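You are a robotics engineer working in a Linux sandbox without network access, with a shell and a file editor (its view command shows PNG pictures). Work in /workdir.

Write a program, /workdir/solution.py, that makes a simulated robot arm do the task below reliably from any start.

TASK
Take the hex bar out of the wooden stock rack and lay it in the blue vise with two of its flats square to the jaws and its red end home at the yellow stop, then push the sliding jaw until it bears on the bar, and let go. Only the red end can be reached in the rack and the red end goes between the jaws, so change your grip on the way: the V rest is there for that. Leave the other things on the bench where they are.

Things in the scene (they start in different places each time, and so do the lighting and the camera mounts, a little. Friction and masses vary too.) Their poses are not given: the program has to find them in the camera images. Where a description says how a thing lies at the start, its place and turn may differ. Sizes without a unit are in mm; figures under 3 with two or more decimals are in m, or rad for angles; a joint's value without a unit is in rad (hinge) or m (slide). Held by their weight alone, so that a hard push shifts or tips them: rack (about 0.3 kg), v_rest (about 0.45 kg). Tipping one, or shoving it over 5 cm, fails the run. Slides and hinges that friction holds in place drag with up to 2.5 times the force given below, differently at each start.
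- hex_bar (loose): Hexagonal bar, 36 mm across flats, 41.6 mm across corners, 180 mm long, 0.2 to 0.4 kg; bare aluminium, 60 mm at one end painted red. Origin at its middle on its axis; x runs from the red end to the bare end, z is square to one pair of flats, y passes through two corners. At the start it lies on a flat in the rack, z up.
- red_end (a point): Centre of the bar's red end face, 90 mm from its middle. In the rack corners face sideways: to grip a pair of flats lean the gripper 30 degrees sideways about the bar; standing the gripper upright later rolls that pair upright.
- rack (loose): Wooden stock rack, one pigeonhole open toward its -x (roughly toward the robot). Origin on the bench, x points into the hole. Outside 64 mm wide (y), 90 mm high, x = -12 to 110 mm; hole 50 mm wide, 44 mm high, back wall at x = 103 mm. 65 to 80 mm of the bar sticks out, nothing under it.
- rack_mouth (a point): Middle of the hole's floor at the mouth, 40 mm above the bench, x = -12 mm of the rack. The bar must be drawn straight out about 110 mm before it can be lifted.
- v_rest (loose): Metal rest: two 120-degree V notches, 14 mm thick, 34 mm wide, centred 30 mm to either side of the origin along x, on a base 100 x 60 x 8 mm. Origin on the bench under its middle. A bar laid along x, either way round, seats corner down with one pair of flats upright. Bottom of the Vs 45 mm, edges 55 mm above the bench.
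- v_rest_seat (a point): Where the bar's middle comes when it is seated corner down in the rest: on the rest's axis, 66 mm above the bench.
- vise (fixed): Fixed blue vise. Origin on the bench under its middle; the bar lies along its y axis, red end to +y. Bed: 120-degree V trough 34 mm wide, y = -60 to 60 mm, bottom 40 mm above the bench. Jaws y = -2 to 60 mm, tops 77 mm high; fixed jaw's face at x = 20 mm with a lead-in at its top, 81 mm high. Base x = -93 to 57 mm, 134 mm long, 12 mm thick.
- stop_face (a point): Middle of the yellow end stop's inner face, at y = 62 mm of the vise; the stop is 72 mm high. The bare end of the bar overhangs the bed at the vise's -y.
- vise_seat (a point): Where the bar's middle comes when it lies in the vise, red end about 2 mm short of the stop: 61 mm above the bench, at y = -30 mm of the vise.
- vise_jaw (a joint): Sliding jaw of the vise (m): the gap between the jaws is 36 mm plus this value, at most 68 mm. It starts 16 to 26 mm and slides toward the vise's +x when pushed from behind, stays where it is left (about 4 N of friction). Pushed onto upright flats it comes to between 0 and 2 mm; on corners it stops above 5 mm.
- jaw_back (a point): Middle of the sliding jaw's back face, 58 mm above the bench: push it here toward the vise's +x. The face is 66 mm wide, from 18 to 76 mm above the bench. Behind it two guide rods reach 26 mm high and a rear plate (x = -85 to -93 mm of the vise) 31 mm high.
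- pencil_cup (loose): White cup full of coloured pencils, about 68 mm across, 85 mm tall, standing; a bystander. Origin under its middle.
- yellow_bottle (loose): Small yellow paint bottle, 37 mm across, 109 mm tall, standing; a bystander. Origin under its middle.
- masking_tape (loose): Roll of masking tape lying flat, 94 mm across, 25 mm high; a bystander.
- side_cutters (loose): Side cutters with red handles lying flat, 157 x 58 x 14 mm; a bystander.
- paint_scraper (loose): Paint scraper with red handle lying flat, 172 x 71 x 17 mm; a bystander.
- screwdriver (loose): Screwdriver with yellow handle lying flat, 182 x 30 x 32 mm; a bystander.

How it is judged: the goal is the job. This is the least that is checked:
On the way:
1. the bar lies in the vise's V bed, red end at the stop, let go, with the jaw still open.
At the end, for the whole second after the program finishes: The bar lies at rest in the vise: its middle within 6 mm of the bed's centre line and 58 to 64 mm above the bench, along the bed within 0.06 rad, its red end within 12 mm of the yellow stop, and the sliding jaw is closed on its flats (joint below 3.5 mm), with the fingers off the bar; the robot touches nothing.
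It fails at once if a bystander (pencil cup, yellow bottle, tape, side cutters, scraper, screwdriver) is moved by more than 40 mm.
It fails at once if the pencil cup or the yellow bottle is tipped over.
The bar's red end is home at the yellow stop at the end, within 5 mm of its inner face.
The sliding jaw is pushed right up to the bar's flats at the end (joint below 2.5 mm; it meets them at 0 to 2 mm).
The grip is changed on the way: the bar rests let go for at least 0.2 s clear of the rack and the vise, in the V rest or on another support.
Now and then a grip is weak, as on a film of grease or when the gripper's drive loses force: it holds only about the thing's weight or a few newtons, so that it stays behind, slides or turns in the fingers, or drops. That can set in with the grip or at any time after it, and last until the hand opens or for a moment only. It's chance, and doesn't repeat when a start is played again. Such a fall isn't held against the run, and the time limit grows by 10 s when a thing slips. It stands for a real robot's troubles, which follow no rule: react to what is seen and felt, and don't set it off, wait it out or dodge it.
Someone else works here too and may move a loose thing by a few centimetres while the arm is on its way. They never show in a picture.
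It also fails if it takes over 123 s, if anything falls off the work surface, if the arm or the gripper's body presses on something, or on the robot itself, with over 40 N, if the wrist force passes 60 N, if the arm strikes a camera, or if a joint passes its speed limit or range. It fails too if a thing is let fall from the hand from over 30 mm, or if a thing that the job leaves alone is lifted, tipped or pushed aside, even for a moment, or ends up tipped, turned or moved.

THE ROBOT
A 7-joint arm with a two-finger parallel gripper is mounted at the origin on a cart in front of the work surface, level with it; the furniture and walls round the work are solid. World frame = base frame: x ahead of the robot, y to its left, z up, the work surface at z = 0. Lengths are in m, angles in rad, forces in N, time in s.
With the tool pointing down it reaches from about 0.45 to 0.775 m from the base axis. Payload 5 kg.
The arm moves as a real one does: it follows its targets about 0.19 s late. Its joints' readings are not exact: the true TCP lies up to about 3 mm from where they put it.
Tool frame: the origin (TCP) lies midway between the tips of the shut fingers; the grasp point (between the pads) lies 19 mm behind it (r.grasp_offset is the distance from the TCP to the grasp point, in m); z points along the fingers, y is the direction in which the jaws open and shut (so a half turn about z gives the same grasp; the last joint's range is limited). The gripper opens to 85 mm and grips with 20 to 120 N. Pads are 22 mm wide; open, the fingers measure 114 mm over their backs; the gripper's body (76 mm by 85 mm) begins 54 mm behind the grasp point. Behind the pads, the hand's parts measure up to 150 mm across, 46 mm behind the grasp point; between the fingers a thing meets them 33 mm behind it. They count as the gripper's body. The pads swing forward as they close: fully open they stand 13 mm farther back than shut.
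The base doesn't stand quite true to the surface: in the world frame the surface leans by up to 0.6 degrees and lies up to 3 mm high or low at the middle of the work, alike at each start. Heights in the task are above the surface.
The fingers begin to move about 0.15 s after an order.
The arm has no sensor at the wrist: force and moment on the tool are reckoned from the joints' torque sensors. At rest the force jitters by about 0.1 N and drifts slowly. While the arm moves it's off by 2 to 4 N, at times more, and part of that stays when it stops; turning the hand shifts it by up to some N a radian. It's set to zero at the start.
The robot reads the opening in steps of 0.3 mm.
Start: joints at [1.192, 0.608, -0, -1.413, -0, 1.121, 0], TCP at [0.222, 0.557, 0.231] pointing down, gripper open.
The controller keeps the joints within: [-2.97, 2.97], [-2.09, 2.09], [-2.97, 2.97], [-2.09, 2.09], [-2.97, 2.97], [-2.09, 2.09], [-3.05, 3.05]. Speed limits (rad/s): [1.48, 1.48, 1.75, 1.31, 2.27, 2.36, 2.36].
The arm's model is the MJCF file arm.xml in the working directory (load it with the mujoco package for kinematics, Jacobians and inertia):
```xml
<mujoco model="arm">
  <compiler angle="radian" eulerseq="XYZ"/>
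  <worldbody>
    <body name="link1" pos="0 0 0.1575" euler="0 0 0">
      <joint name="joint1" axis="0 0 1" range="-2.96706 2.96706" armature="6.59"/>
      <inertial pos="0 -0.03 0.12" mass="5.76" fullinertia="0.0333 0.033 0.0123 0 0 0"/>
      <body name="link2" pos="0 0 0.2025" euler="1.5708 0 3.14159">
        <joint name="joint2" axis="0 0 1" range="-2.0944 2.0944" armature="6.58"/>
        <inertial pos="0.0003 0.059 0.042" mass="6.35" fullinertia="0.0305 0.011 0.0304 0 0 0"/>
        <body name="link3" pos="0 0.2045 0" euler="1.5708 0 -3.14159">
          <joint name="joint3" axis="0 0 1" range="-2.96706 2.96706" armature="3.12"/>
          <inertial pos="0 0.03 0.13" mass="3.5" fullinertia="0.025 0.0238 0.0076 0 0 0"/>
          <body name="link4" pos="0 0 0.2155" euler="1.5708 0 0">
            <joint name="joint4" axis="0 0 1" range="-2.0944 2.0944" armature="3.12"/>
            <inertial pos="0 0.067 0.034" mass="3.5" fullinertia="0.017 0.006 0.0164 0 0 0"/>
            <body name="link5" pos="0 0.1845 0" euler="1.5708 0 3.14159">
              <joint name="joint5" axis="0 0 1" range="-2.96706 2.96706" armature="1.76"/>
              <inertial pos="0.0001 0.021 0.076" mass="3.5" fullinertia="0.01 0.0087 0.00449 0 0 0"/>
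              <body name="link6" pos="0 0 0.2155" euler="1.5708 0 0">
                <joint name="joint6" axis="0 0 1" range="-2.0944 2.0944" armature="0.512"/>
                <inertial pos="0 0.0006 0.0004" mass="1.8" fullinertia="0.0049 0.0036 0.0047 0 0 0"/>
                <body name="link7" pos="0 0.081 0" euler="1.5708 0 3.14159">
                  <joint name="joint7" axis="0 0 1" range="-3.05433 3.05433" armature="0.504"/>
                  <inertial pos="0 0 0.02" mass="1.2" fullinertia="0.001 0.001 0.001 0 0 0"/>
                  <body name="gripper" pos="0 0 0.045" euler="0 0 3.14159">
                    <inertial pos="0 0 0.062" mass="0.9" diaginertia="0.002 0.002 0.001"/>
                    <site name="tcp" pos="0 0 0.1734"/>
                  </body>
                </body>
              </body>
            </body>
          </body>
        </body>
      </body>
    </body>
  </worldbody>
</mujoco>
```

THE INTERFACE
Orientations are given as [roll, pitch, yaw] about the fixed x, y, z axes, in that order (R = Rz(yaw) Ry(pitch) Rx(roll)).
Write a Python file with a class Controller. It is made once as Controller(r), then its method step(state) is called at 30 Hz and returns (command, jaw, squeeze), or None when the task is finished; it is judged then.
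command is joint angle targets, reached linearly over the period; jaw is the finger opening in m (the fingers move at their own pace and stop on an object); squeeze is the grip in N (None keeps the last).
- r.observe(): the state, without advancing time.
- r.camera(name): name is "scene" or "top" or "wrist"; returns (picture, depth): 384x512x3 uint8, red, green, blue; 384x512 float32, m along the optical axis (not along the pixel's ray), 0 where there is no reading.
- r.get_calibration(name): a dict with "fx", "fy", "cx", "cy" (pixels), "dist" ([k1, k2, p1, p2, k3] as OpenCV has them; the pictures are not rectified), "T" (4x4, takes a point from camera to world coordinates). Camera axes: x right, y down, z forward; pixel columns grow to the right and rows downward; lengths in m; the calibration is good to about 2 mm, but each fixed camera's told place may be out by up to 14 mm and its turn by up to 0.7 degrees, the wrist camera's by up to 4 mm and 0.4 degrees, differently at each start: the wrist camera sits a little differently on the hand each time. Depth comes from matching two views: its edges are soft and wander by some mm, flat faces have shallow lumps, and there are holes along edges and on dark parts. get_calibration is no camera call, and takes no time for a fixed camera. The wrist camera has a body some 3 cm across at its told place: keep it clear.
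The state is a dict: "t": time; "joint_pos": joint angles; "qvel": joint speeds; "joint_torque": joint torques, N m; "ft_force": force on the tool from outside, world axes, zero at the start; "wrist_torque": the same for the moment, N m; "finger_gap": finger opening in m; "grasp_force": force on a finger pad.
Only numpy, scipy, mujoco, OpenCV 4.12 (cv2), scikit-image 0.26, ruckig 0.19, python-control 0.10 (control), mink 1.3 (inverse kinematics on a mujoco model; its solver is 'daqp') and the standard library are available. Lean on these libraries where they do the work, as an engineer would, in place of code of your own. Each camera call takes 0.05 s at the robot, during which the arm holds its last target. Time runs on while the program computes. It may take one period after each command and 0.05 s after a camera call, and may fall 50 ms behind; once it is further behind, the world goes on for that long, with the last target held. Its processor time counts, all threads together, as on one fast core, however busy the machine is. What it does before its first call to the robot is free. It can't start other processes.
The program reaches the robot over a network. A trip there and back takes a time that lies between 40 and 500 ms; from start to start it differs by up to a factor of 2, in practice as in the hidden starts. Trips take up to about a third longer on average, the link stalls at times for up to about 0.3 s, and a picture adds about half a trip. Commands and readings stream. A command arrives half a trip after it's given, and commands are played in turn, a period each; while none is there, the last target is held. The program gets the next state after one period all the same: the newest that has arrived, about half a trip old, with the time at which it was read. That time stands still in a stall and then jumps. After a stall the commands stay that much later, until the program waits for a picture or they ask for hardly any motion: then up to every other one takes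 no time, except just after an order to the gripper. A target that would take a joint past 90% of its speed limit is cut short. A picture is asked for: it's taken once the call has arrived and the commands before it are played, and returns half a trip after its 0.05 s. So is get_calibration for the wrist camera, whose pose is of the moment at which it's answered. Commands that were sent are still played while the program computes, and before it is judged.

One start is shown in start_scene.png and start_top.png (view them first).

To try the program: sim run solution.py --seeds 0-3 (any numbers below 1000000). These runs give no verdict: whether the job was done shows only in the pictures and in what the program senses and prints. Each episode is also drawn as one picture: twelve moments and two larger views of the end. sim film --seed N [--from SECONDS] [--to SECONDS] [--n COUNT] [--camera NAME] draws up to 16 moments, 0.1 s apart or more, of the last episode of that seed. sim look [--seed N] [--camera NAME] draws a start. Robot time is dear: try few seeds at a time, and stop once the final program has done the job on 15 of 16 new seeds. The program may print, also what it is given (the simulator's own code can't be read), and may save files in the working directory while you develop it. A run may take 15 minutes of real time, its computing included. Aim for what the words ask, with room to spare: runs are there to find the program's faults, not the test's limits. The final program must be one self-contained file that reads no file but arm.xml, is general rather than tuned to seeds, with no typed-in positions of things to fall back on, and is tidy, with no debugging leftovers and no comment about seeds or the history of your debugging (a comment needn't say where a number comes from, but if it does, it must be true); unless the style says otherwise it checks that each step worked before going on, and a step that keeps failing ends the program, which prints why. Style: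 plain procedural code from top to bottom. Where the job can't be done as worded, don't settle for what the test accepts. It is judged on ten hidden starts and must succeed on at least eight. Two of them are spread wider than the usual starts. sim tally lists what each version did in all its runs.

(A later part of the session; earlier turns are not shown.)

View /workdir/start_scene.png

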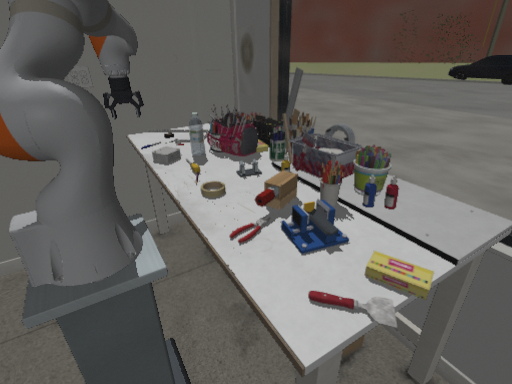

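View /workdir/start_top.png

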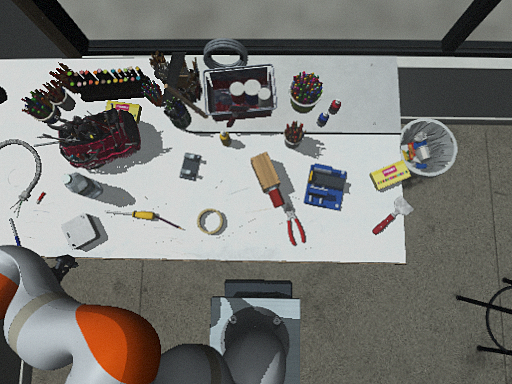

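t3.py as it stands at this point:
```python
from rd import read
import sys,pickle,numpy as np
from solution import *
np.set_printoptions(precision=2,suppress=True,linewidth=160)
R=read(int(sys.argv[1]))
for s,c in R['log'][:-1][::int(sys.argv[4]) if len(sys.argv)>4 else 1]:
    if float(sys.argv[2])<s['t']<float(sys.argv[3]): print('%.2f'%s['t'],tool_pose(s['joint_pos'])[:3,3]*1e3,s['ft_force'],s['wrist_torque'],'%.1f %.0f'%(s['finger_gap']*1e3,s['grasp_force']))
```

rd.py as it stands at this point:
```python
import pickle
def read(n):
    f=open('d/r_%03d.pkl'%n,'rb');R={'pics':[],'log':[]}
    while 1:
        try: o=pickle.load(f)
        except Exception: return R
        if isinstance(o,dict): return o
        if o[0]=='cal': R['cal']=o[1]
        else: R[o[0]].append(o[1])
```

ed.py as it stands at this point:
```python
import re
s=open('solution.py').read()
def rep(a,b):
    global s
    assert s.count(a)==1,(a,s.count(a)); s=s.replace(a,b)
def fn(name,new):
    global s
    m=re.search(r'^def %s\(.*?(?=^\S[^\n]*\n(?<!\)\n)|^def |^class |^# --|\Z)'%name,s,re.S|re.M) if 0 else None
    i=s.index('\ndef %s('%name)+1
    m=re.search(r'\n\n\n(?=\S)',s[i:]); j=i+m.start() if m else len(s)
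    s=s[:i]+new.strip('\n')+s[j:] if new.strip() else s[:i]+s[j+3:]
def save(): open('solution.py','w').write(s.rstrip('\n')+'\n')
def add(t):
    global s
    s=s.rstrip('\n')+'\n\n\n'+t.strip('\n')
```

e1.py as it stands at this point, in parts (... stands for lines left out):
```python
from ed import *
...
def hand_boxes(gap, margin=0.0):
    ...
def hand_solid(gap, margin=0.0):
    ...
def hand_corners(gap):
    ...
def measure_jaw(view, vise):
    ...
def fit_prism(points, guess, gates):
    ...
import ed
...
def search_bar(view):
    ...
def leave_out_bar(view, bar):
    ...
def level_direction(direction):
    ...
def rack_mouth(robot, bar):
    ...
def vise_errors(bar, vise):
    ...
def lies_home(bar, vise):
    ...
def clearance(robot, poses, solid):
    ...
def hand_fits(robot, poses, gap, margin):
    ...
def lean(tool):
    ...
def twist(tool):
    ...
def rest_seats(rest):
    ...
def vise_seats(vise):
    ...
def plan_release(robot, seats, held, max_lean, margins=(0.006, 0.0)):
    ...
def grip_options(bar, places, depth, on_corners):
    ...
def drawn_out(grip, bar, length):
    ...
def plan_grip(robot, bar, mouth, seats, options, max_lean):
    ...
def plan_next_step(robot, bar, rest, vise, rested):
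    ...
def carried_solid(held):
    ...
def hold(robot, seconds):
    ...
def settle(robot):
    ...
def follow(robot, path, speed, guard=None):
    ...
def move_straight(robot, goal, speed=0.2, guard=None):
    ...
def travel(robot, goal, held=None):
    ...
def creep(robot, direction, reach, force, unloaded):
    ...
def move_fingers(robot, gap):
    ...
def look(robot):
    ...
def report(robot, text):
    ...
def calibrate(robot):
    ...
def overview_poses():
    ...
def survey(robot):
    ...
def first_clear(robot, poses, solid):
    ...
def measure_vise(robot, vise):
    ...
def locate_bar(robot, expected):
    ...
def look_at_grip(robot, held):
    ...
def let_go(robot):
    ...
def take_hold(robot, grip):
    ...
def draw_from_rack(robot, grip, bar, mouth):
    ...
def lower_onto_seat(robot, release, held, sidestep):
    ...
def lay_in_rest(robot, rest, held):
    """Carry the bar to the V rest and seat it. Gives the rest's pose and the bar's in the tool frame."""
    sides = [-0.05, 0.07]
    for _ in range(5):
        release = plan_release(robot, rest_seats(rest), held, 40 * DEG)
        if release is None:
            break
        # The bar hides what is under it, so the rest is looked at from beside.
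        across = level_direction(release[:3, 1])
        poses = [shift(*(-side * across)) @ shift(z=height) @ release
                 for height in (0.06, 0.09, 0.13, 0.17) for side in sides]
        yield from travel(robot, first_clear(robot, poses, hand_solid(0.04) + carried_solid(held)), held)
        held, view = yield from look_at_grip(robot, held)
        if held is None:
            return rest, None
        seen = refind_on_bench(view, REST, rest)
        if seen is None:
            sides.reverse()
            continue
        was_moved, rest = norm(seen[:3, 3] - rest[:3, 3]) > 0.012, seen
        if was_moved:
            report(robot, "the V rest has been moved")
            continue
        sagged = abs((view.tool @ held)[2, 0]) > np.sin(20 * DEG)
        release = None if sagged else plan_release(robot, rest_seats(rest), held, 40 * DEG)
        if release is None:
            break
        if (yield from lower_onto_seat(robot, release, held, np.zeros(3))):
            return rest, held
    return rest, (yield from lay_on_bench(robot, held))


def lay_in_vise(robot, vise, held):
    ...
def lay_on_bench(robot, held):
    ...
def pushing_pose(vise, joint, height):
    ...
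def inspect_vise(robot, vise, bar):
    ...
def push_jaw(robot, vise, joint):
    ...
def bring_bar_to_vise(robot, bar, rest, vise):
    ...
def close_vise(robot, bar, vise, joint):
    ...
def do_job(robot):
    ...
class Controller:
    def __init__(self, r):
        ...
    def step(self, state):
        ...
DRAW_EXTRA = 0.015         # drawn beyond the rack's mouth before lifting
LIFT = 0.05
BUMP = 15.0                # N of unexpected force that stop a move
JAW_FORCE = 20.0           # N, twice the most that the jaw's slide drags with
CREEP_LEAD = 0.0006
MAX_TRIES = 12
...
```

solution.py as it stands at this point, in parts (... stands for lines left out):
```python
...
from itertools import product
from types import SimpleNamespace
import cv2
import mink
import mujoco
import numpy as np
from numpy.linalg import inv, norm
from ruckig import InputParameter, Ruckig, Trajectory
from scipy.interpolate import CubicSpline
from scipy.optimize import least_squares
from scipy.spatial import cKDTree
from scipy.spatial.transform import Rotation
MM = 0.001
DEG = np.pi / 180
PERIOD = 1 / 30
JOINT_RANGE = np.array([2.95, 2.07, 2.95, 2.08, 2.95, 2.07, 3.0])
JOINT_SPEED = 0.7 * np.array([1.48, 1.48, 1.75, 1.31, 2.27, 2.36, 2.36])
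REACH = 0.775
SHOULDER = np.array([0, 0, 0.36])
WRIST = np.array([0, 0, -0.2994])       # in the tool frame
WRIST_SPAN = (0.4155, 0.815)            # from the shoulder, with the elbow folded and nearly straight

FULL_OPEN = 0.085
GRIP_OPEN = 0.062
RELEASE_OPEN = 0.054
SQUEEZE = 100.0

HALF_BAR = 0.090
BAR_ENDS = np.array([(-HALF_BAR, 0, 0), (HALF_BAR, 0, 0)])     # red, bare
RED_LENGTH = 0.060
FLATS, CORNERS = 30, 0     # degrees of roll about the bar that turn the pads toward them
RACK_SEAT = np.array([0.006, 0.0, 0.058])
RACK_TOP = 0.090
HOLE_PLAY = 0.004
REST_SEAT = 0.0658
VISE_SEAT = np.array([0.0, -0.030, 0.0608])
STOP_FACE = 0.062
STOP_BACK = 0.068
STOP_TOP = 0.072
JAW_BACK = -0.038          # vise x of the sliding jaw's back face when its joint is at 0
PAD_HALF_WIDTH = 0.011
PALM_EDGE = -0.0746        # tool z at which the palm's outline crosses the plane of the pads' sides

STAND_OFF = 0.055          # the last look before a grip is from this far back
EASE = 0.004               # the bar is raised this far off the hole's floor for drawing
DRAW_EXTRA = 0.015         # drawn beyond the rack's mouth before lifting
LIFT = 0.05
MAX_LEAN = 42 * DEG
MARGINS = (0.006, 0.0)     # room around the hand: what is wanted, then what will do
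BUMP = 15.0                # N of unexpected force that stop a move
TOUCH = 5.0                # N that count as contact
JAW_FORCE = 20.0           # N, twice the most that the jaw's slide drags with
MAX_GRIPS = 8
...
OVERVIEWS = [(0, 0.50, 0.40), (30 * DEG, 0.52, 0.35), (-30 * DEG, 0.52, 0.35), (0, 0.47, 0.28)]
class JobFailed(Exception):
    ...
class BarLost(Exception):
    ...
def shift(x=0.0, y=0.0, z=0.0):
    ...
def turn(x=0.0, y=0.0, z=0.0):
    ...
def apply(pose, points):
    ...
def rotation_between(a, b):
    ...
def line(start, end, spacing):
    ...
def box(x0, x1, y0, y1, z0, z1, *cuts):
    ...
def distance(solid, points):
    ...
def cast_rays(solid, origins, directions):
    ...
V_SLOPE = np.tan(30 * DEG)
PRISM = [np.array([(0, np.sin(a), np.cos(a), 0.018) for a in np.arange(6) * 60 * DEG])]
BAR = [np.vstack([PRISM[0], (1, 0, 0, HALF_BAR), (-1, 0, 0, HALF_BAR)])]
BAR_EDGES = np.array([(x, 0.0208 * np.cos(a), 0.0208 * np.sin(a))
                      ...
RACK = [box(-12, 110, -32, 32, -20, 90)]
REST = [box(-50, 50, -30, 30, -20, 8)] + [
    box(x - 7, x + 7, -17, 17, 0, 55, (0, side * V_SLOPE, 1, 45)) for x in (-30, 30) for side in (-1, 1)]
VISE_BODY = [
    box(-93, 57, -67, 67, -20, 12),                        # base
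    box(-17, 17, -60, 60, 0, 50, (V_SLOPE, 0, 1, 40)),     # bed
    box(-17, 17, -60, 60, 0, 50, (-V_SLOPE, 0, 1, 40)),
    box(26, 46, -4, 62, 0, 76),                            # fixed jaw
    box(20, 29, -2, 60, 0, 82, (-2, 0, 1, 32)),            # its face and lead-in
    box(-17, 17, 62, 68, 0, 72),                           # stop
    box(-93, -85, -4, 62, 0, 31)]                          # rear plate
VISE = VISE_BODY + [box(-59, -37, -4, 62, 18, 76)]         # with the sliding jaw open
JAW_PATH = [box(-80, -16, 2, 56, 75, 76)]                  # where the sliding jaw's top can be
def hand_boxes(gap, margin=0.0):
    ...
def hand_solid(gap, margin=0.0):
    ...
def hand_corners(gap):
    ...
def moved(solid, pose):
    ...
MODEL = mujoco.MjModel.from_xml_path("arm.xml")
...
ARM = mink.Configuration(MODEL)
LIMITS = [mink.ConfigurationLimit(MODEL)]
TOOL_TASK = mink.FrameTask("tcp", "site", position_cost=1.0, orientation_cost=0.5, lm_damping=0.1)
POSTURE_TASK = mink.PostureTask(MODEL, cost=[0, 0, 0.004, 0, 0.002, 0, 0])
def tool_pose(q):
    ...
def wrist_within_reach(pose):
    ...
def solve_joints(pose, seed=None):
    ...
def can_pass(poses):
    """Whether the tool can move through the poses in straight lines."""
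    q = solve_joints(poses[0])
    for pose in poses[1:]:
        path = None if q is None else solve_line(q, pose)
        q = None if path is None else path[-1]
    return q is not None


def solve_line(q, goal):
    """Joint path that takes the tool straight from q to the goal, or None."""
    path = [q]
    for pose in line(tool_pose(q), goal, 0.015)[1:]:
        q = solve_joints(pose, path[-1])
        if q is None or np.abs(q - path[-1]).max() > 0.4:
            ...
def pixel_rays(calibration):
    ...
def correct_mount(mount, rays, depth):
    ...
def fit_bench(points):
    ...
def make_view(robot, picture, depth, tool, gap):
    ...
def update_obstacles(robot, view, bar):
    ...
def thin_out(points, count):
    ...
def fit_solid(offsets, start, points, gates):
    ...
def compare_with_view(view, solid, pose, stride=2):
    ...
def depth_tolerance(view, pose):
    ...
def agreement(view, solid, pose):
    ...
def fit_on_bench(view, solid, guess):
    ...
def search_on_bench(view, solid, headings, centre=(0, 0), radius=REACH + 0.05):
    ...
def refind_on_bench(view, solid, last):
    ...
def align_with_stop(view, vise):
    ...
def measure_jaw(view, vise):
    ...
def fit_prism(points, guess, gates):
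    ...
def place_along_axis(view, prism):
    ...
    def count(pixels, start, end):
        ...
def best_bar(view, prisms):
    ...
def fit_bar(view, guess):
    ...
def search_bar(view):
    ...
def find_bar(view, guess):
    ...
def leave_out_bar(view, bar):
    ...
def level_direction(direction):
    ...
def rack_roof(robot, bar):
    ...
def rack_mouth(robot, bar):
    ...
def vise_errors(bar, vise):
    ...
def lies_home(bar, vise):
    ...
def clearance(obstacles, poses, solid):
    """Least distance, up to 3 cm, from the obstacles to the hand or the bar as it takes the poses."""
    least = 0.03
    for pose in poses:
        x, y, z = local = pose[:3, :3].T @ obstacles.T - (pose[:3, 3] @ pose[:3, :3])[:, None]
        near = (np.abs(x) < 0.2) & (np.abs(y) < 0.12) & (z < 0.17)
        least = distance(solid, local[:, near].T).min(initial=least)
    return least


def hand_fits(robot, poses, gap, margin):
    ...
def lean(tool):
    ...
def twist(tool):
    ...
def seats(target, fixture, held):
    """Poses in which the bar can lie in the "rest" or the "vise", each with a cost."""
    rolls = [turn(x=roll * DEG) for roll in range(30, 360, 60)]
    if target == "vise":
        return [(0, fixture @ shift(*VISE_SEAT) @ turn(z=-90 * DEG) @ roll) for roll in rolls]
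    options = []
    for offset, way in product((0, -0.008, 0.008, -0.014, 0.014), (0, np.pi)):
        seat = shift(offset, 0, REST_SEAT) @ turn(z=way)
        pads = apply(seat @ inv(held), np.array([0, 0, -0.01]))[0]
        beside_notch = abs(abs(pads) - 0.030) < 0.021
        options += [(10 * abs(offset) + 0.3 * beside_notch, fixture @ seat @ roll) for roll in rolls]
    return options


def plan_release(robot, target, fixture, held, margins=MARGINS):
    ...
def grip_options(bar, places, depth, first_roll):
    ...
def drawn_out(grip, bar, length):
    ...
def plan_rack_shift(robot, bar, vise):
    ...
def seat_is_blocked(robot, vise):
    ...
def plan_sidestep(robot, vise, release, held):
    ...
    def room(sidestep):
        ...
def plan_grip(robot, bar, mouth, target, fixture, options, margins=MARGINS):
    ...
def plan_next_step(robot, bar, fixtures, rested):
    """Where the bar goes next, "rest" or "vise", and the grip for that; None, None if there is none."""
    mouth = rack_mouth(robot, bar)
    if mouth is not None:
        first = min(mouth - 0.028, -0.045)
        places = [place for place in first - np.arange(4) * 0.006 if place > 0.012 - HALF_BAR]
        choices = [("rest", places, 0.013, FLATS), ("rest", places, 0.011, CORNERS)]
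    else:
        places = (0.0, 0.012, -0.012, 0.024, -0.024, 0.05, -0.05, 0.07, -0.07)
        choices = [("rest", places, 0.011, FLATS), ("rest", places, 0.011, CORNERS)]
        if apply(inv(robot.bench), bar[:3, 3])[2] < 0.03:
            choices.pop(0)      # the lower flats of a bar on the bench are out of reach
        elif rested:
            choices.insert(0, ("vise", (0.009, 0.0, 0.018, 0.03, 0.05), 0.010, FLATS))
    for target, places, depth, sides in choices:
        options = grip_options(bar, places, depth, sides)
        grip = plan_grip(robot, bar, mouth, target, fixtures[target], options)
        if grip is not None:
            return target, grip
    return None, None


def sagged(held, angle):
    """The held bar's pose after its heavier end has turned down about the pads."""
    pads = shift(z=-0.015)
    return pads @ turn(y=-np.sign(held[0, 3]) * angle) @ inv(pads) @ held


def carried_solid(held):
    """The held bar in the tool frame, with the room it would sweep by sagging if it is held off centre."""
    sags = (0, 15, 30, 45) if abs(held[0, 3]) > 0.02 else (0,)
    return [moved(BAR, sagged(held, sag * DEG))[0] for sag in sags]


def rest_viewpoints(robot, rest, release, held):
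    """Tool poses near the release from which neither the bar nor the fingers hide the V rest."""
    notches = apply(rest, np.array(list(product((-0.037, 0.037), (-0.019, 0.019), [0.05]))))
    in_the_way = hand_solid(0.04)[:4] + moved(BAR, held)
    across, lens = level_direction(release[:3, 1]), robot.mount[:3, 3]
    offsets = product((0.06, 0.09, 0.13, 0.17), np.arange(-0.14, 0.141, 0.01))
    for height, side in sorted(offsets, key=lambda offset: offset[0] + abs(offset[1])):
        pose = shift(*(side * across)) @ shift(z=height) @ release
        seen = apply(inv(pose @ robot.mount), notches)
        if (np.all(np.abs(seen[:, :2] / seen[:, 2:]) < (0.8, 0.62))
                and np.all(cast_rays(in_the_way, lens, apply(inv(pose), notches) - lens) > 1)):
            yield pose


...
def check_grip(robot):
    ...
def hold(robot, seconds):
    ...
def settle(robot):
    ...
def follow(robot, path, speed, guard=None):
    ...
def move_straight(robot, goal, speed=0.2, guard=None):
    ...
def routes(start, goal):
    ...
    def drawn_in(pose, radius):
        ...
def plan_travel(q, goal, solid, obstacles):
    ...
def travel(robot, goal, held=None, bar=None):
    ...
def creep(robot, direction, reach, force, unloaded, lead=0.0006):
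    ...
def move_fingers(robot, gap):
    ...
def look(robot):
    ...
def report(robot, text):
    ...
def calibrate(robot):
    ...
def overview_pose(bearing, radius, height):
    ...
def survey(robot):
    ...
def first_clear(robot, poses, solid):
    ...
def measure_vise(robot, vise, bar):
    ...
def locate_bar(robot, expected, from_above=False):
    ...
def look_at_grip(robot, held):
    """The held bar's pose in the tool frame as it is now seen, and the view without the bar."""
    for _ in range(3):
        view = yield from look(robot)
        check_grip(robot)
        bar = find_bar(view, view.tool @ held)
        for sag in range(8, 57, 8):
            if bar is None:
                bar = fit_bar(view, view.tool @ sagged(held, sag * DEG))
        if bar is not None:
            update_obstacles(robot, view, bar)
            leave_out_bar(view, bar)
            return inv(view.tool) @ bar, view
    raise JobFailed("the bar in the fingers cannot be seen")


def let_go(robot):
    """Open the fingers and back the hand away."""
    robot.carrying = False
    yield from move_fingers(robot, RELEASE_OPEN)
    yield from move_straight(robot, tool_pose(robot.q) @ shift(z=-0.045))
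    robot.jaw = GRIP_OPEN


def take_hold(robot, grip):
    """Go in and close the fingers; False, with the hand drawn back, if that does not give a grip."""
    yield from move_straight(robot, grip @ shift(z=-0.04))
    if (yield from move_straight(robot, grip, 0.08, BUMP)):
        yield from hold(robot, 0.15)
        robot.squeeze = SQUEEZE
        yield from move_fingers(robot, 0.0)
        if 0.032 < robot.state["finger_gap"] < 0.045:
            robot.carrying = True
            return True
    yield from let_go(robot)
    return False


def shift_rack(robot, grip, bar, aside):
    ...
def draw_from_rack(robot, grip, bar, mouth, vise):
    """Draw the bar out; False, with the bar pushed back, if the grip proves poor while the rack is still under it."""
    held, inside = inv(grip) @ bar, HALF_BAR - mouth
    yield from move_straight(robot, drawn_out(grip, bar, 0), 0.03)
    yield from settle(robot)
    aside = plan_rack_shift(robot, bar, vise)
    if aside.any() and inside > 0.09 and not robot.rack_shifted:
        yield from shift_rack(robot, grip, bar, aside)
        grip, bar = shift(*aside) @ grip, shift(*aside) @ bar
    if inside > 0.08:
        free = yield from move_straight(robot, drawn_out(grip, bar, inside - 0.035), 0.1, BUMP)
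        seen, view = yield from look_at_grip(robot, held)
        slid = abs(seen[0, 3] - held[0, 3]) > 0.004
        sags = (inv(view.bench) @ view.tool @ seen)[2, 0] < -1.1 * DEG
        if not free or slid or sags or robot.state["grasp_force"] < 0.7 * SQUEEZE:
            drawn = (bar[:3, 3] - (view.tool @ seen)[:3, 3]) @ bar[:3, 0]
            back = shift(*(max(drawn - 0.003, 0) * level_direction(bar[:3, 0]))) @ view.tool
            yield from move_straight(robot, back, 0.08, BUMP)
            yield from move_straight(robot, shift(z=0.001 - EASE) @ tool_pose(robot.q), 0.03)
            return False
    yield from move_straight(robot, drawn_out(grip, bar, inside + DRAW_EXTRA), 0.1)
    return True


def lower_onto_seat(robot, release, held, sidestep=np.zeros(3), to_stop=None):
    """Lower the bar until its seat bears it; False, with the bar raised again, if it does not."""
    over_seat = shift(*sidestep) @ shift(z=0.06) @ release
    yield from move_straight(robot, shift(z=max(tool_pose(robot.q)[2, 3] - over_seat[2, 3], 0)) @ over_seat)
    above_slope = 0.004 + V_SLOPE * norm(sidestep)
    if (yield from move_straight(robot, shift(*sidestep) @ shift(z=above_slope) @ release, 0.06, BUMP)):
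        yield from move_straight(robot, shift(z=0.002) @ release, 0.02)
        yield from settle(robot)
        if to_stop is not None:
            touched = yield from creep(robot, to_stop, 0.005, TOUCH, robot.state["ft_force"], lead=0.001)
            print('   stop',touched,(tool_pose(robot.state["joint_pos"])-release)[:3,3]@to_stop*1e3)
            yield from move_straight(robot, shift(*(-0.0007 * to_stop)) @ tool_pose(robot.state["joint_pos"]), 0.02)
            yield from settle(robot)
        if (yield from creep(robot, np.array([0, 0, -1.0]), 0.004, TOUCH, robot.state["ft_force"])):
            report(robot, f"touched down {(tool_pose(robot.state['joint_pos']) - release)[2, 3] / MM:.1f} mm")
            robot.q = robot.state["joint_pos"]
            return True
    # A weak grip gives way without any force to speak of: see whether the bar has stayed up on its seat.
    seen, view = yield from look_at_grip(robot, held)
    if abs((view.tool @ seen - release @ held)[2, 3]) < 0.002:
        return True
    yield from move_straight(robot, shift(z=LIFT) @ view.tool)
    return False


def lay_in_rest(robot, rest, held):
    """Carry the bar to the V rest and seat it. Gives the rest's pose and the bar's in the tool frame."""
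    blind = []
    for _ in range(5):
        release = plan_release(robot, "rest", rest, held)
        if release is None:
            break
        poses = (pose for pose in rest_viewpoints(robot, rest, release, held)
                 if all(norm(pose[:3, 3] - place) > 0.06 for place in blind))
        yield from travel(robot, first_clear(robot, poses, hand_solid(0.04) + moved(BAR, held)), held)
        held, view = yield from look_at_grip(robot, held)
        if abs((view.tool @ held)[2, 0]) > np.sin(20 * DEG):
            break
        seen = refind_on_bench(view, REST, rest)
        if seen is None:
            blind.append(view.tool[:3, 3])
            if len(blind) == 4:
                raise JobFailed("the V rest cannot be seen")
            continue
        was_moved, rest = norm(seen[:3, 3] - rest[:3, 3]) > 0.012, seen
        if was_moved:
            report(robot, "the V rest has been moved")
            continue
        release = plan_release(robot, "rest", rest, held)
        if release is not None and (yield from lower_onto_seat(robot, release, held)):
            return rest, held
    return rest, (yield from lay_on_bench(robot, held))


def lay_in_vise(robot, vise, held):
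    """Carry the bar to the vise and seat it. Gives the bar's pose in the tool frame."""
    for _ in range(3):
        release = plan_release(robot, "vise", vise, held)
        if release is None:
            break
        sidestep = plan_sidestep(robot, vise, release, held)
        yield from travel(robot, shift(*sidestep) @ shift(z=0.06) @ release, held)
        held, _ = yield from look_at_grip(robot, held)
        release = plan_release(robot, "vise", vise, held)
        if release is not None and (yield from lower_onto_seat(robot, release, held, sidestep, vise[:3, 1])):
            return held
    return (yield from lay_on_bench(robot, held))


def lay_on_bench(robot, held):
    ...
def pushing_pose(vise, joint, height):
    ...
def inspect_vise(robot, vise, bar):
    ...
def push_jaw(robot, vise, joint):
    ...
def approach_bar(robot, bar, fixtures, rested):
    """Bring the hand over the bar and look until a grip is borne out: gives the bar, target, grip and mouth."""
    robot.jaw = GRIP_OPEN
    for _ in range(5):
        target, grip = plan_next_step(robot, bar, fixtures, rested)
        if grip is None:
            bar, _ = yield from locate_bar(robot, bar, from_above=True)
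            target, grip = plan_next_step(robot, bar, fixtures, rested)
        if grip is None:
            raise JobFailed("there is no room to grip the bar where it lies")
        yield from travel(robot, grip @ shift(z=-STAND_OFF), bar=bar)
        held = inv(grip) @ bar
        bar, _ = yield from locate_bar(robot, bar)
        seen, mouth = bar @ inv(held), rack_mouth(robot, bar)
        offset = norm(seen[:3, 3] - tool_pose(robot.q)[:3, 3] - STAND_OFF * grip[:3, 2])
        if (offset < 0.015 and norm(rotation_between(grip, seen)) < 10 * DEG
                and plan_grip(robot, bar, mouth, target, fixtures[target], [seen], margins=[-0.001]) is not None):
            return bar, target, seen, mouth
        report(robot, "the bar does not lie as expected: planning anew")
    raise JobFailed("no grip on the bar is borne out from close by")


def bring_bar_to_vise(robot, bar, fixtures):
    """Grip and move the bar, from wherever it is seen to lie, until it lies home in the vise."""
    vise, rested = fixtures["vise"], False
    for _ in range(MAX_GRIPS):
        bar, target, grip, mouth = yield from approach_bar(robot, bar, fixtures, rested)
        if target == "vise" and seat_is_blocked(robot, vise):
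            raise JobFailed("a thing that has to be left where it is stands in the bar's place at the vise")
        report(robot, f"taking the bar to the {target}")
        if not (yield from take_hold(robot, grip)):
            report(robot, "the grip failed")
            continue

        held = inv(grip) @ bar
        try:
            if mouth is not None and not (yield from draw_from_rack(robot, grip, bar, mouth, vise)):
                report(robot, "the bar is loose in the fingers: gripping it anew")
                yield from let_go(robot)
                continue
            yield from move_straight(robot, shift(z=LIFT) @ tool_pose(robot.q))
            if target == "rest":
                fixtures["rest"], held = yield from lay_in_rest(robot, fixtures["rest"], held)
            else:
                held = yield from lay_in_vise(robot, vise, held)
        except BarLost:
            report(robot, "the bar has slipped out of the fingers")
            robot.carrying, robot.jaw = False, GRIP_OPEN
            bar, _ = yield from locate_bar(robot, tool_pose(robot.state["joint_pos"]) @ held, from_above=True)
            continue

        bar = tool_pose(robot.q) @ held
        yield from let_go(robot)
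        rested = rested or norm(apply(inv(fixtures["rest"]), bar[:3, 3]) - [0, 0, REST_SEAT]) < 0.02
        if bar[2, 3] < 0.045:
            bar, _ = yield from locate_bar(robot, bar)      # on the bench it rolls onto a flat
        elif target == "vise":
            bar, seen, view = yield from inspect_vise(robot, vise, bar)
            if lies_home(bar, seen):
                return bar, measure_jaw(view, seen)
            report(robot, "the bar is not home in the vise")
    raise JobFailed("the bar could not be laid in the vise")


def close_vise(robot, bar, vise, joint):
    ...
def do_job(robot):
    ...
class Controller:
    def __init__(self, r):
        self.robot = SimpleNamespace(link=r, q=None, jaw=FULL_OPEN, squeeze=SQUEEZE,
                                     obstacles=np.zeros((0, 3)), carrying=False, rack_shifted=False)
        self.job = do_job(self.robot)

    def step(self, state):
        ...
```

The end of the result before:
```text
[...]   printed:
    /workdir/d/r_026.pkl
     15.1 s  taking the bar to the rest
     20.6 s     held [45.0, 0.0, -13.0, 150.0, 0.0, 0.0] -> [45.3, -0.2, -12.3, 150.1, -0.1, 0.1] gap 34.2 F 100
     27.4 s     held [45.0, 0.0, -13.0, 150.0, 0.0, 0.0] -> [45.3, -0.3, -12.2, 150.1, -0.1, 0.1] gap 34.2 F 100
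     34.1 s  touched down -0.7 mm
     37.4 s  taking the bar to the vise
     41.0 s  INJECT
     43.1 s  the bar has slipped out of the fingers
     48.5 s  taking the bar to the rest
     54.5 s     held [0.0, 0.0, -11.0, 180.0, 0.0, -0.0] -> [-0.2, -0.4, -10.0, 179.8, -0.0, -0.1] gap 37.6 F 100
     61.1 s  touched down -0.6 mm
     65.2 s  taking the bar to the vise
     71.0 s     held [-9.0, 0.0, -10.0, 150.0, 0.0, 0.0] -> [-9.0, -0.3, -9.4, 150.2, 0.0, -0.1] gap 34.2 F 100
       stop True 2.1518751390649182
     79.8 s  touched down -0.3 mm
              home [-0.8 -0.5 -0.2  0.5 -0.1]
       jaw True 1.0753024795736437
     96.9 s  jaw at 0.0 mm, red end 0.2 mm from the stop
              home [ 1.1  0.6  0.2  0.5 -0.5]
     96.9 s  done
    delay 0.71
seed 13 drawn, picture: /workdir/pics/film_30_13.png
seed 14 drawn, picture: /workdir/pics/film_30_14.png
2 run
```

```bash
cd /workdir; sim film --seed 49 --from 16.7 --to 18.67 --n 12 --camera wrist; python t3.py 25 16.6 19 2; python - <<'E'
from rd import read
import numpy as np
for n in (27,26):
  L=read(n)['log'];print([(round(s['t'],1),s['ft_force'].round()) for s,c in L if np.linalg.norm(s['ft_force'])>33][::3])
E
sim tally
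```

View /workdir/pics/part_4_49.png

```text
picture: /workdir/pics/part_4_49.png
16.63 [375.78 -21.77 192.58] [ 0.83  0.94 -2.54] [-1.06 -0.14 -0.22] 34.2 100
16.70 [375.67 -21.73 203.38] [-0.24  1.26 -3.41] [-1.27 -0.31 -0.05] 34.2 100
16.76 [375.52 -21.7  210.02] [ 0.12  1.44 -3.57] [-1.29 -0.27 -0.14] 34.2 100
16.83 [375.33 -21.65 215.2 ] [ 0.01  1.76 -3.96] [-1.31 -0.25 -0.17] 34.2 100
16.91 [375.37 -21.54 217.75] [-0.46  0.7  -4.27] [-1.26 -0.23 -0.09] 34.2 100
16.98 [376.11 -20.92 218.64] [-1.56 -0.41 -3.91] [-1.12 -0.2   0.11] 34.2 100
17.03 [377.88 -19.67 218.67] [-2.1  -0.57 -3.69] [-1.06 -0.17  0.16] 34.2 100
17.11 [382.21 -16.42 217.83] [-1.33 -1.23 -3.12] [-0.94 -0.07  0.04] 34.2 100
17.17 [387.54 -12.33 216.66] [-2.53 -0.35 -3.96] [-1.13 -0.2   0.16] 34.2 100
17.24 [397.05  -4.56 214.66] [-1.07 -2.26 -2.8 ] [-0.79 -0.18  0.06] 35.9 7
17.30 [406.36   3.65 213.09] [-0.6  -0.5  -2.08] [-0.63 -0.29  0.04] 35.9 5
17.38 [419.99  16.8  211.35] [-0.14 -1.05 -2.53] [-0.39 -0.5   0.16] 35.9 4
17.42 [428.02  25.33 210.56] [ 0.97 -0.01 -3.67] [-0.43 -0.55 -0.03] 35.9 4
17.50 [444.52  44.84 209.77] [-1.2  -0.44 -5.49] [-0.65 -0.26  0.2 ] 35.9 6
17.55 [454.41  58.11 209.79] [-1.93 -1.3  -3.37] [-0.43  0.05  0.28] 35.9 7
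17.62 [467.46  77.6  210.43] [ 3.35  0.4  -6.56] [-0.36 -1.45  0.06] 34.5 100
17.70 [482.41 103.49 212.11] [ 0.34  1.02 -3.82] [-0.1  -0.44  0.16] 34.5 100
17.77 [493.16 126.01 214.15] [ 1.58  3.13 -4.58] [-0.14 -0.43 -0.19] 34.5 100
17.83 [499.53 141.37 215.73] [ 0.66  3.25 -4.41] [-0.05 -0.36  0.  ] 34.5 100
17.90 [504.73 155.46 217.38] [ 0.23  3.48 -4.12] [ 0.08 -0.28  0.04] 34.5 100
17.96 [507.67 164.11 218.46] [ 0.29  3.75 -3.47] [ 0.23 -0.21 -0.05] 34.5 100
18.04 [509.97 171.37 219.36] [ 0.44  1.65 -5.31] [-0.25 -0.25 -0.07] 34.5 100
18.11 [510.99 174.21 219.44] [-0.32  1.28 -3.55] [-0.04 -0.14  0.06] 34.5 100
18.17 [511.45 175.59 218.39] [-0.56  0.44 -2.99] [-0.07 -0.12  0.12] 34.5 100
18.23 [511.83 176.32 215.49] [-1.08  1.42 -1.39] [ 0.2  -0.05  0.16] 34.5 100
18.30 [512.07 176.84 208.04] [-0.11  1.81 -0.09] [ 0.41 -0.04 -0.05] 34.5 100
18.38 [512.35 177.17 196.16] [-0.12  1.68 -1.22] [ 0.25 -0.08 -0.03] 34.5 100
18.43 [512.48 177.3  184.19] [-0.59  1.57 -1.73] [ 0.28 -0.05  0.06] 34.5 100
18.50 [512.57 177.36 168.84] [ 0.85  1.97 -2.87] [ 0.25 -0.12 -0.25] 34.5 100
[(42.0, array([-7.,  3., 64.])), (42.1, array([-4.,  3., 44.])), (42.2, array([-4.,  3., 44.])), (42.3, array([-4.,  3., 45.])), (42.4, array([-4.,  3., 45.])), (42.5, array([-4.,  3., 45.])), (42.6, array([-4.,  3., 45.])), (42.7, array([-4.,  3., 45.]))]
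[(39.7, array([-5.,  6., 35.]))]
version 1, probe.py: 2 runs, on seeds 1-2; peak wrist force 0 N, highest fall 0 mm, largest shift of a thing to be left alone 0 mm
version 2, probe.py: 1 runs, on seeds 1; peak wrist force 43 N, highest fall 0 mm, largest shift of a thing to be left alone 0 mm
version 3, dev.py: 1 runs, on seeds 1; peak wrist force 32 N, highest fall 0 mm, largest shift of a thing to be left alone 4 mm
version 4, dev.py: 4 runs, on seeds 17,21-22,35; peak wrist force 66 N, highest fall 11 mm, largest shift of a thing to be left alone 722 mm
version 5, dev.py: 2 runs, on seeds 1,21; peak wrist force 32 N, highest fall 0 mm, largest shift of a thing to be left alone 16 mm
version 6, dev.py: 8 runs, on seeds 40-47; peak wrist force 36 N, highest fall 18 mm, largest shift of a thing to be left alone 9 mm
version 7, dev.py: 7 runs, on seeds 42,48-53; peak wrist force 32 N, highest fall 0 mm, largest shift of a thing to be left alone 1 mm
version 8, dev.py: 2 runs, on seeds 12,49; peak wrist force 30 N, highest fall 0 mm, largest shift of a thing to be left alone 0 mm
version 9, dev.py: 1 runs, on seeds 49; peak wrist force 70 N, highest fall 0 mm, largest shift of a thing to be left alone 28 mm
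version 10, dev.py: 2 runs, on seeds 13-14; peak wrist force 45 N, highest fall 77 mm, largest shift of a thing to be left alone 7 mm
The program as it stands hasn't run.
```

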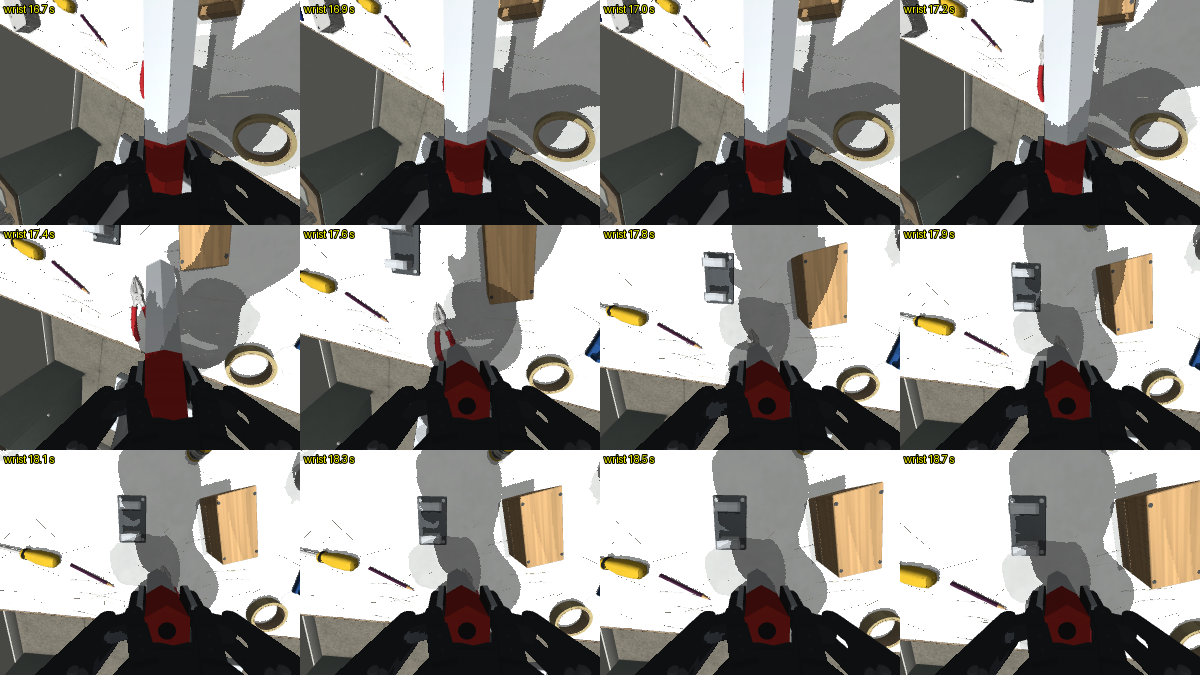

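```bash
cd /workdir; cat > e11.py <<'E'
from ed import *
import ed
fn('solve_line','''
def solve_path(q, poses):
    """Joint path from q through closely spaced tool poses, or None."""
    path = [q]
    for pose in poses:
        q = solve_joints(pose, path[-1])
        if q is None or np.abs(q - path[-1]).max() > 0.4:
            return None
        path.append(q)
    return np.array(path)


def solve_line(q, goal):
    return solve_path(q, line(tool_pose(q), goal, 0.015)[1:])
''')
rep("sags = (0, 15, 30, 45) if","sags = range(0, 91, 15) if")
rep("(np.abs(x) < 0.2) & (np.abs(y) < 0.12) & (z < 0.17)","(np.abs(x) < 0.2) & (np.abs(y) < 0.12) & (z < 0.2)")
rep("range(8, 57, 8)","range(8, 113, 8)")
rep("offsets = product((0.06, 0.09, 0.13, 0.17),","offsets = product(np.arange(0.06, 0.25, 0.02),")
rep("first_clear(robot, poses, hand_solid(0.04) + moved(BAR, held)), held)","first_clear(robot, poses, hand_solid(0.04) + carried_solid(held)), held)")
rep("""        yield from travel(robot, first_clear(robot, poses, hand_solid(0.04) + carried""","""        yield from travel(robot, first_clear(robot, poses, hand_solid(0.04) + carried""")
rep("""    for height, side in sorted(offsets""","""    lowest = norm(BAR_ENDS - apply(inv(held), PADS), axis=1).max() + 0.025 if is_off_centre(held) else 0
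    for height, side in sorted(offsets""")
rep("""        if (np.all(np.abs(seen[:, :2] / seen[:, 2:]) < (0.8, 0.62))""","""        if (apply(pose, PADS)[2] > lowest and np.all(np.abs(seen[:, :2] / seen[:, 2:]) < (0.8, 0.62))""")
rep('''hide the V rest."""''','''hide the V rest.

    They are high enough for a bar that has swung down in the fingers to hang clear of the bench.
    """''')
rep("abs(held[0, 3]) > 0.02 else","is_off_centre(held) else")
rep("def sagged(held","""def is_off_centre(held):
    return norm(held[:3, 3] - PADS) > 0.02


def sagged(held""")
rep("pads = shift(z=-0.015)","pads = shift(*PADS)")
rep("np.array([0, 0, -0.01]))[0]","PADS)[0]")
rep("PAD_HALF_WIDTH =","PADS = np.array([0, 0, -0.012])     # where the bar's axis crosses between the pads, in the tool frame\nPAD_HALF_WIDTH =")
rep("(0.009, 0.0, 0.018, 0.03, 0.05)","(0.0, 0.008, 0.016, 0.03, 0.05)")
rep("if abs((view.tool @ held)[2, 0]) > np.sin(20 * DEG):","if hangs_down(view.tool @ held):")
rep("def lay_in_rest(","""def hangs_down(bar):
    return abs(bar[2, 0]) > np.sin(20 * DEG)


def lay_in_rest(""")
rep("""        held, _ = yield from look_at_grip(robot, held)
        release = plan_release(robot, "vise", vise, held)
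""","""        held, view = yield from look_at_grip(robot, held)
        if hangs_down(view.tool @ held):
            break
        release = plan_release(robot, "vise", vise, held)
""")
rep("""    yield from move_straight(robot, shift(z=max(tool_pose(robot.q)[2, 3] - over_seat[2, 3], 0)) @ over_seat)
""","""    yield from travel(robot, over_seat, solid=hand_solid(0.04) + moved(BAR, held))
""")
fn('travel','''
def travel(robot, goal, solid=None, bar=None):
    """Take the solid (else the empty hand) to the goal, keeping clear of the bar if it lies at a pose."""
    obstacles = robot.obstacles if bar is None else np.vstack([robot.obstacles, apply(bar, BAR_EDGES)])
    for path in plan_travel(robot.q, goal, solid or hand_solid(robot.jaw), obstacles):
        if np.abs(path[-1] - path[0]).max() > 0.001:
            yield from follow(robot, path, 0.35 if robot.carrying else 0.5)
''')
rep("solid=hand_solid(0.04) + moved(BAR, held))","hand_solid(0.04) + moved(BAR, held))")
rep("""    return [moved(BAR, sagged(held, sag * DEG))[0] for sag in sags]""","""    return hand_solid(0.04) + [moved(BAR, sagged(held, sag * DEG))[0] for sag in sags]""")
rep("The held bar in the tool frame, with the room it would sweep by sagging if it is held off centre.","The hand and the held bar, with the room the bar would sweep by sagging if it is held off centre.")
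rep("first_clear(robot, poses, hand_solid(0.04) + carried_solid(held)), held)","first_clear(robot, poses, carried_solid(held)), carried_solid(held))")
rep("shift(z=0.06) @ release, held)","shift(z=0.06) @ release, carried_solid(held))")
fn('lay_on_bench','''
def hanging_geometry(held):
    """In the tool frame: the point the bar turns about, its length from there to the low end, and its slope."""
    pivot = held[:3, 3] + held[:3, 0] * ((PADS - held[:3, 3]) @ held[:3, 0])
    arm = max(apply(held, BAR_ENDS) - pivot, key=lambda end: end[2])
    side = -1 if arm[0] < -0.3 * norm(arm) else 1
    return SimpleNamespace(pivot=pivot, length=norm(arm), side=side, slope=np.arctan2(arm[2], side * arm[0]))


def laying_poses(spot, hang, slope, pitch):
    """Tool poses that turn the bar from a slope to level about its low corner, while the hand comes upright."""
    radius, poses = 0.0208, []
    for share in np.linspace(1, 0, 12):
        angle = share * slope
        ahead = hang.length * (1 - np.cos(angle)) + radius * np.sin(angle)
        height = hang.length * np.sin(angle) + radius * np.cos(angle) + 0.003 - 0.005 * share
        poses.append(spot @ shift(hang.side * ahead, 0, height) @ turn(y=-hang.side * share * pitch)
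                     @ turn(x=np.pi) @ shift(*-hang.pivot))
    return poses


def find_free_spot(robot, held, hang, pitch):
    """Nearest place and heading on the bench where the bar can be laid down and gripped again."""
    here = tool_pose(robot.q)
    spots = [robot.bench @ turn(z=bearing * DEG) @ shift(radius) @ turn(z=swing * DEG)
             for bearing in range(-32, 33, 4) for radius in (0.48, 0.52, 0.56, 0.6, 0.64)
             for swing in range(-90, 91, 45)]
    spots.sort(key=lambda spot: norm(spot[:2, 3] - here[:2, 3]) - 0.1 * spot[:3, 0] @ here[:3, 0])
    ends = sorted(hang.side * np.array([hang.length, hang.length - 2 * HALF_BAR]) / MM)
    for width in (65, 40):
        room = [box(ends[0] - 15, ends[1] + 15, -width, width, -50, 200)]
        for spot in spots:
            if clearance(robot.obstacles, [spot], room) > 0 and apply(spot, BAR_ENDS)[:, 0].min() > 0.36:
                poses = [laying_poses(spot, hang, slope, pitch) for slope in (hang.slope, hang.slope - pitch)]
                if all(hand_fits(robot, arc[::-2], RELEASE_OPEN, 0.003) and can_pass([shift(z=0.04) @ arc[0]] + arc)
                       for arc in poses):
                    return spot
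    raise JobFailed("there is no free place on the bench to lay the bar down")


def lay_on_bench(robot, held):
    """Lay a bar that cannot be seated on the bench, low end first. Gives its pose in the tool frame."""
    report(robot, "laying the bar on the bench to grip it anew")
    hang = hanging_geometry(held)
    pitch = np.clip(hang.slope - 35 * DEG, 0, 50 * DEG)
    spot = find_free_spot(robot, held, hang, pitch)

    # Tilting the hand flattens a steep bar that is held firmly; one that is not turns easily on the bench.
    above = shift(z=0.04) @ laying_poses(spot, hang, max(hang.slope, 60 * DEG), pitch)[0]
    yield from travel(robot, above, carried_solid(held))
    held, _ = yield from look_at_grip(robot, held)
    hang = hanging_geometry(held)
    poses = laying_poses(spot, hang, hang.slope - pitch, pitch)
    yield from move_straight(robot, shift(z=0.015) @ poses[0], 0.1)
    yield from move_straight(robot, poses[0], 0.03)
    path = solve_path(robot.q, poses[1:])
    if path is None or not (yield from follow(robot, path, 0.06, 2 * BUMP)):
        raise JobFailed("the bar does not lie down on the bench")
    return shift(*hang.pivot) @ turn(y=hang.side * hang.slope) @ shift(*-hang.pivot) @ held
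'''.replace("robot, held, hang, pitch","robot, hang, pitch"))
rep("SQUEEZE = 100.0\n","FIRM_SQUEEZE = 100.0       # N, on the red end, where the bar's weight tries to turn it\nLIGHT_SQUEEZE = 60.0       # N, on the middle; a harder grip would press the bar onto its support\n")
rep("def take_hold(robot, grip):","def take_hold(robot, grip, squeeze):");rep("robot.squeeze = SQUEEZE","robot.squeeze = squeeze")
rep("0.7 * SQUEEZE","0.7 * robot.squeeze");rep("squeeze=SQUEEZE","squeeze=LIGHT_SQUEEZE")
rep("""        if not (yield from take_hold(robot, grip)):
            report(robot, "the grip failed")
            continue

        held = inv(grip) @ bar
""","""        held = inv(grip) @ bar
        if not (yield from take_hold(robot, grip, FIRM_SQUEEZE if is_off_centre(held) else LIGHT_SQUEEZE)):
            report(robot, "the grip failed")
            continue
""")
save()
E
python e11.py
(cat solution.py rec.txt; echo "LATE=False;AT=10;LEN=12;JAW=0.0359"; cat inj.txt) > dev.py; sim run dev.py --seeds 49;  sim run dev.py --seeds 15
```

```text
seed 49: ran (29.92 s, 4.79 s of it while the program computed)
  peaks (forces smoothed over 0.04 s; joint_speed as a share of its limit): {'wrist_N': 6.81, 'joint_speed': 0.7}
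  printed:
    /workdir/d/r_028.pkl
      9.4 s  taking the bar to the rest
     14.2 s     held [45.2, 0.0, -13.0, 150.0, 0.0, 0.0] -> [46.0, -0.2, -12.4, 150.1, 0.0, 0.2] gap 34.2 F 100
     16.8 s  INJECT
     19.3 s     held [45.2, 0.0, -13.0, 150.0, 0.0, 0.0] -> [-25.2, 0.0, 39.6, -149.0, -78.4, 178.5] gap 34.5 F 100
     19.3 s  laying the bar on the bench to grip it anew
     27.6 s  stopped: the bar in the fingers cannot be seen
    delay 0.53
seed 49 drawn, picture: /workdir/pics/film_31_49.png
1 run
seed 15: ran (76.83 s, 3.48 s of it while the program computed)
  peaks (forces smoothed over 0.04 s; joint_speed as a share of its limit): {'wrist_N': 30.04, 'joint_speed': 0.7}
  printed:
    /workdir/d/r_029.pkl
     12.5 s  taking the bar to the rest
     17.8 s     held [48.5, -0.0, -13.0, -150.0, 0.0, 0.0] -> [49.0, -0.2, -12.4, -149.7, 0.0, 0.3] gap 34.2 F 100
     20.5 s  INJECT
     23.9 s     held [48.5, -0.0, -13.0, -150.0, 0.0, 0.0] -> [16.8, -0.6, 34.0, -149.2, -63.1, -0.6] gap 34.5 F 100
     23.9 s  laying the bar on the bench to grip it anew
     27.0 s     held [16.8, -0.6, 34.0, -149.2, -63.1, -0.6] -> [17.0, -0.6, 34.4, -149.4, -63.1, -0.6] gap 34.5 F 100
     34.8 s  taking the bar to the rest
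     39.9 s     held [0.0, 0.0, -11.0, -180.0, 0.0, 0.0] -> [0.2, -0.4, -10.2, -179.8, 0.1, 0.1] gap 38.6 F 61
     42.7 s  touched down 2.6 mm
     46.6 s  taking the bar to the vise
     52.1 s     held [0.0, 0.0, -10.0, 150.0, 0.0, 0.0] -> [0.0, -0.3, -9.5, 150.4, -0.1, 0.0] gap 34.8 F 60
       stop True 2.09097902801728
     59.8 s  touched down 0.1 mm
              home [-1.6 -0.7  0.3  0.4 -0.5]
       jaw True 1.161210752966312
     75.1 s  jaw at 1.2 mm, red end 0.4 mm from the stop
              home [ 0.4  0.4  0.4  0.4 -0.7]
     75.1 s  done
    delay 0.63
seed 15 drawn, picture: /workdir/pics/film_32_15.png
1 run
```

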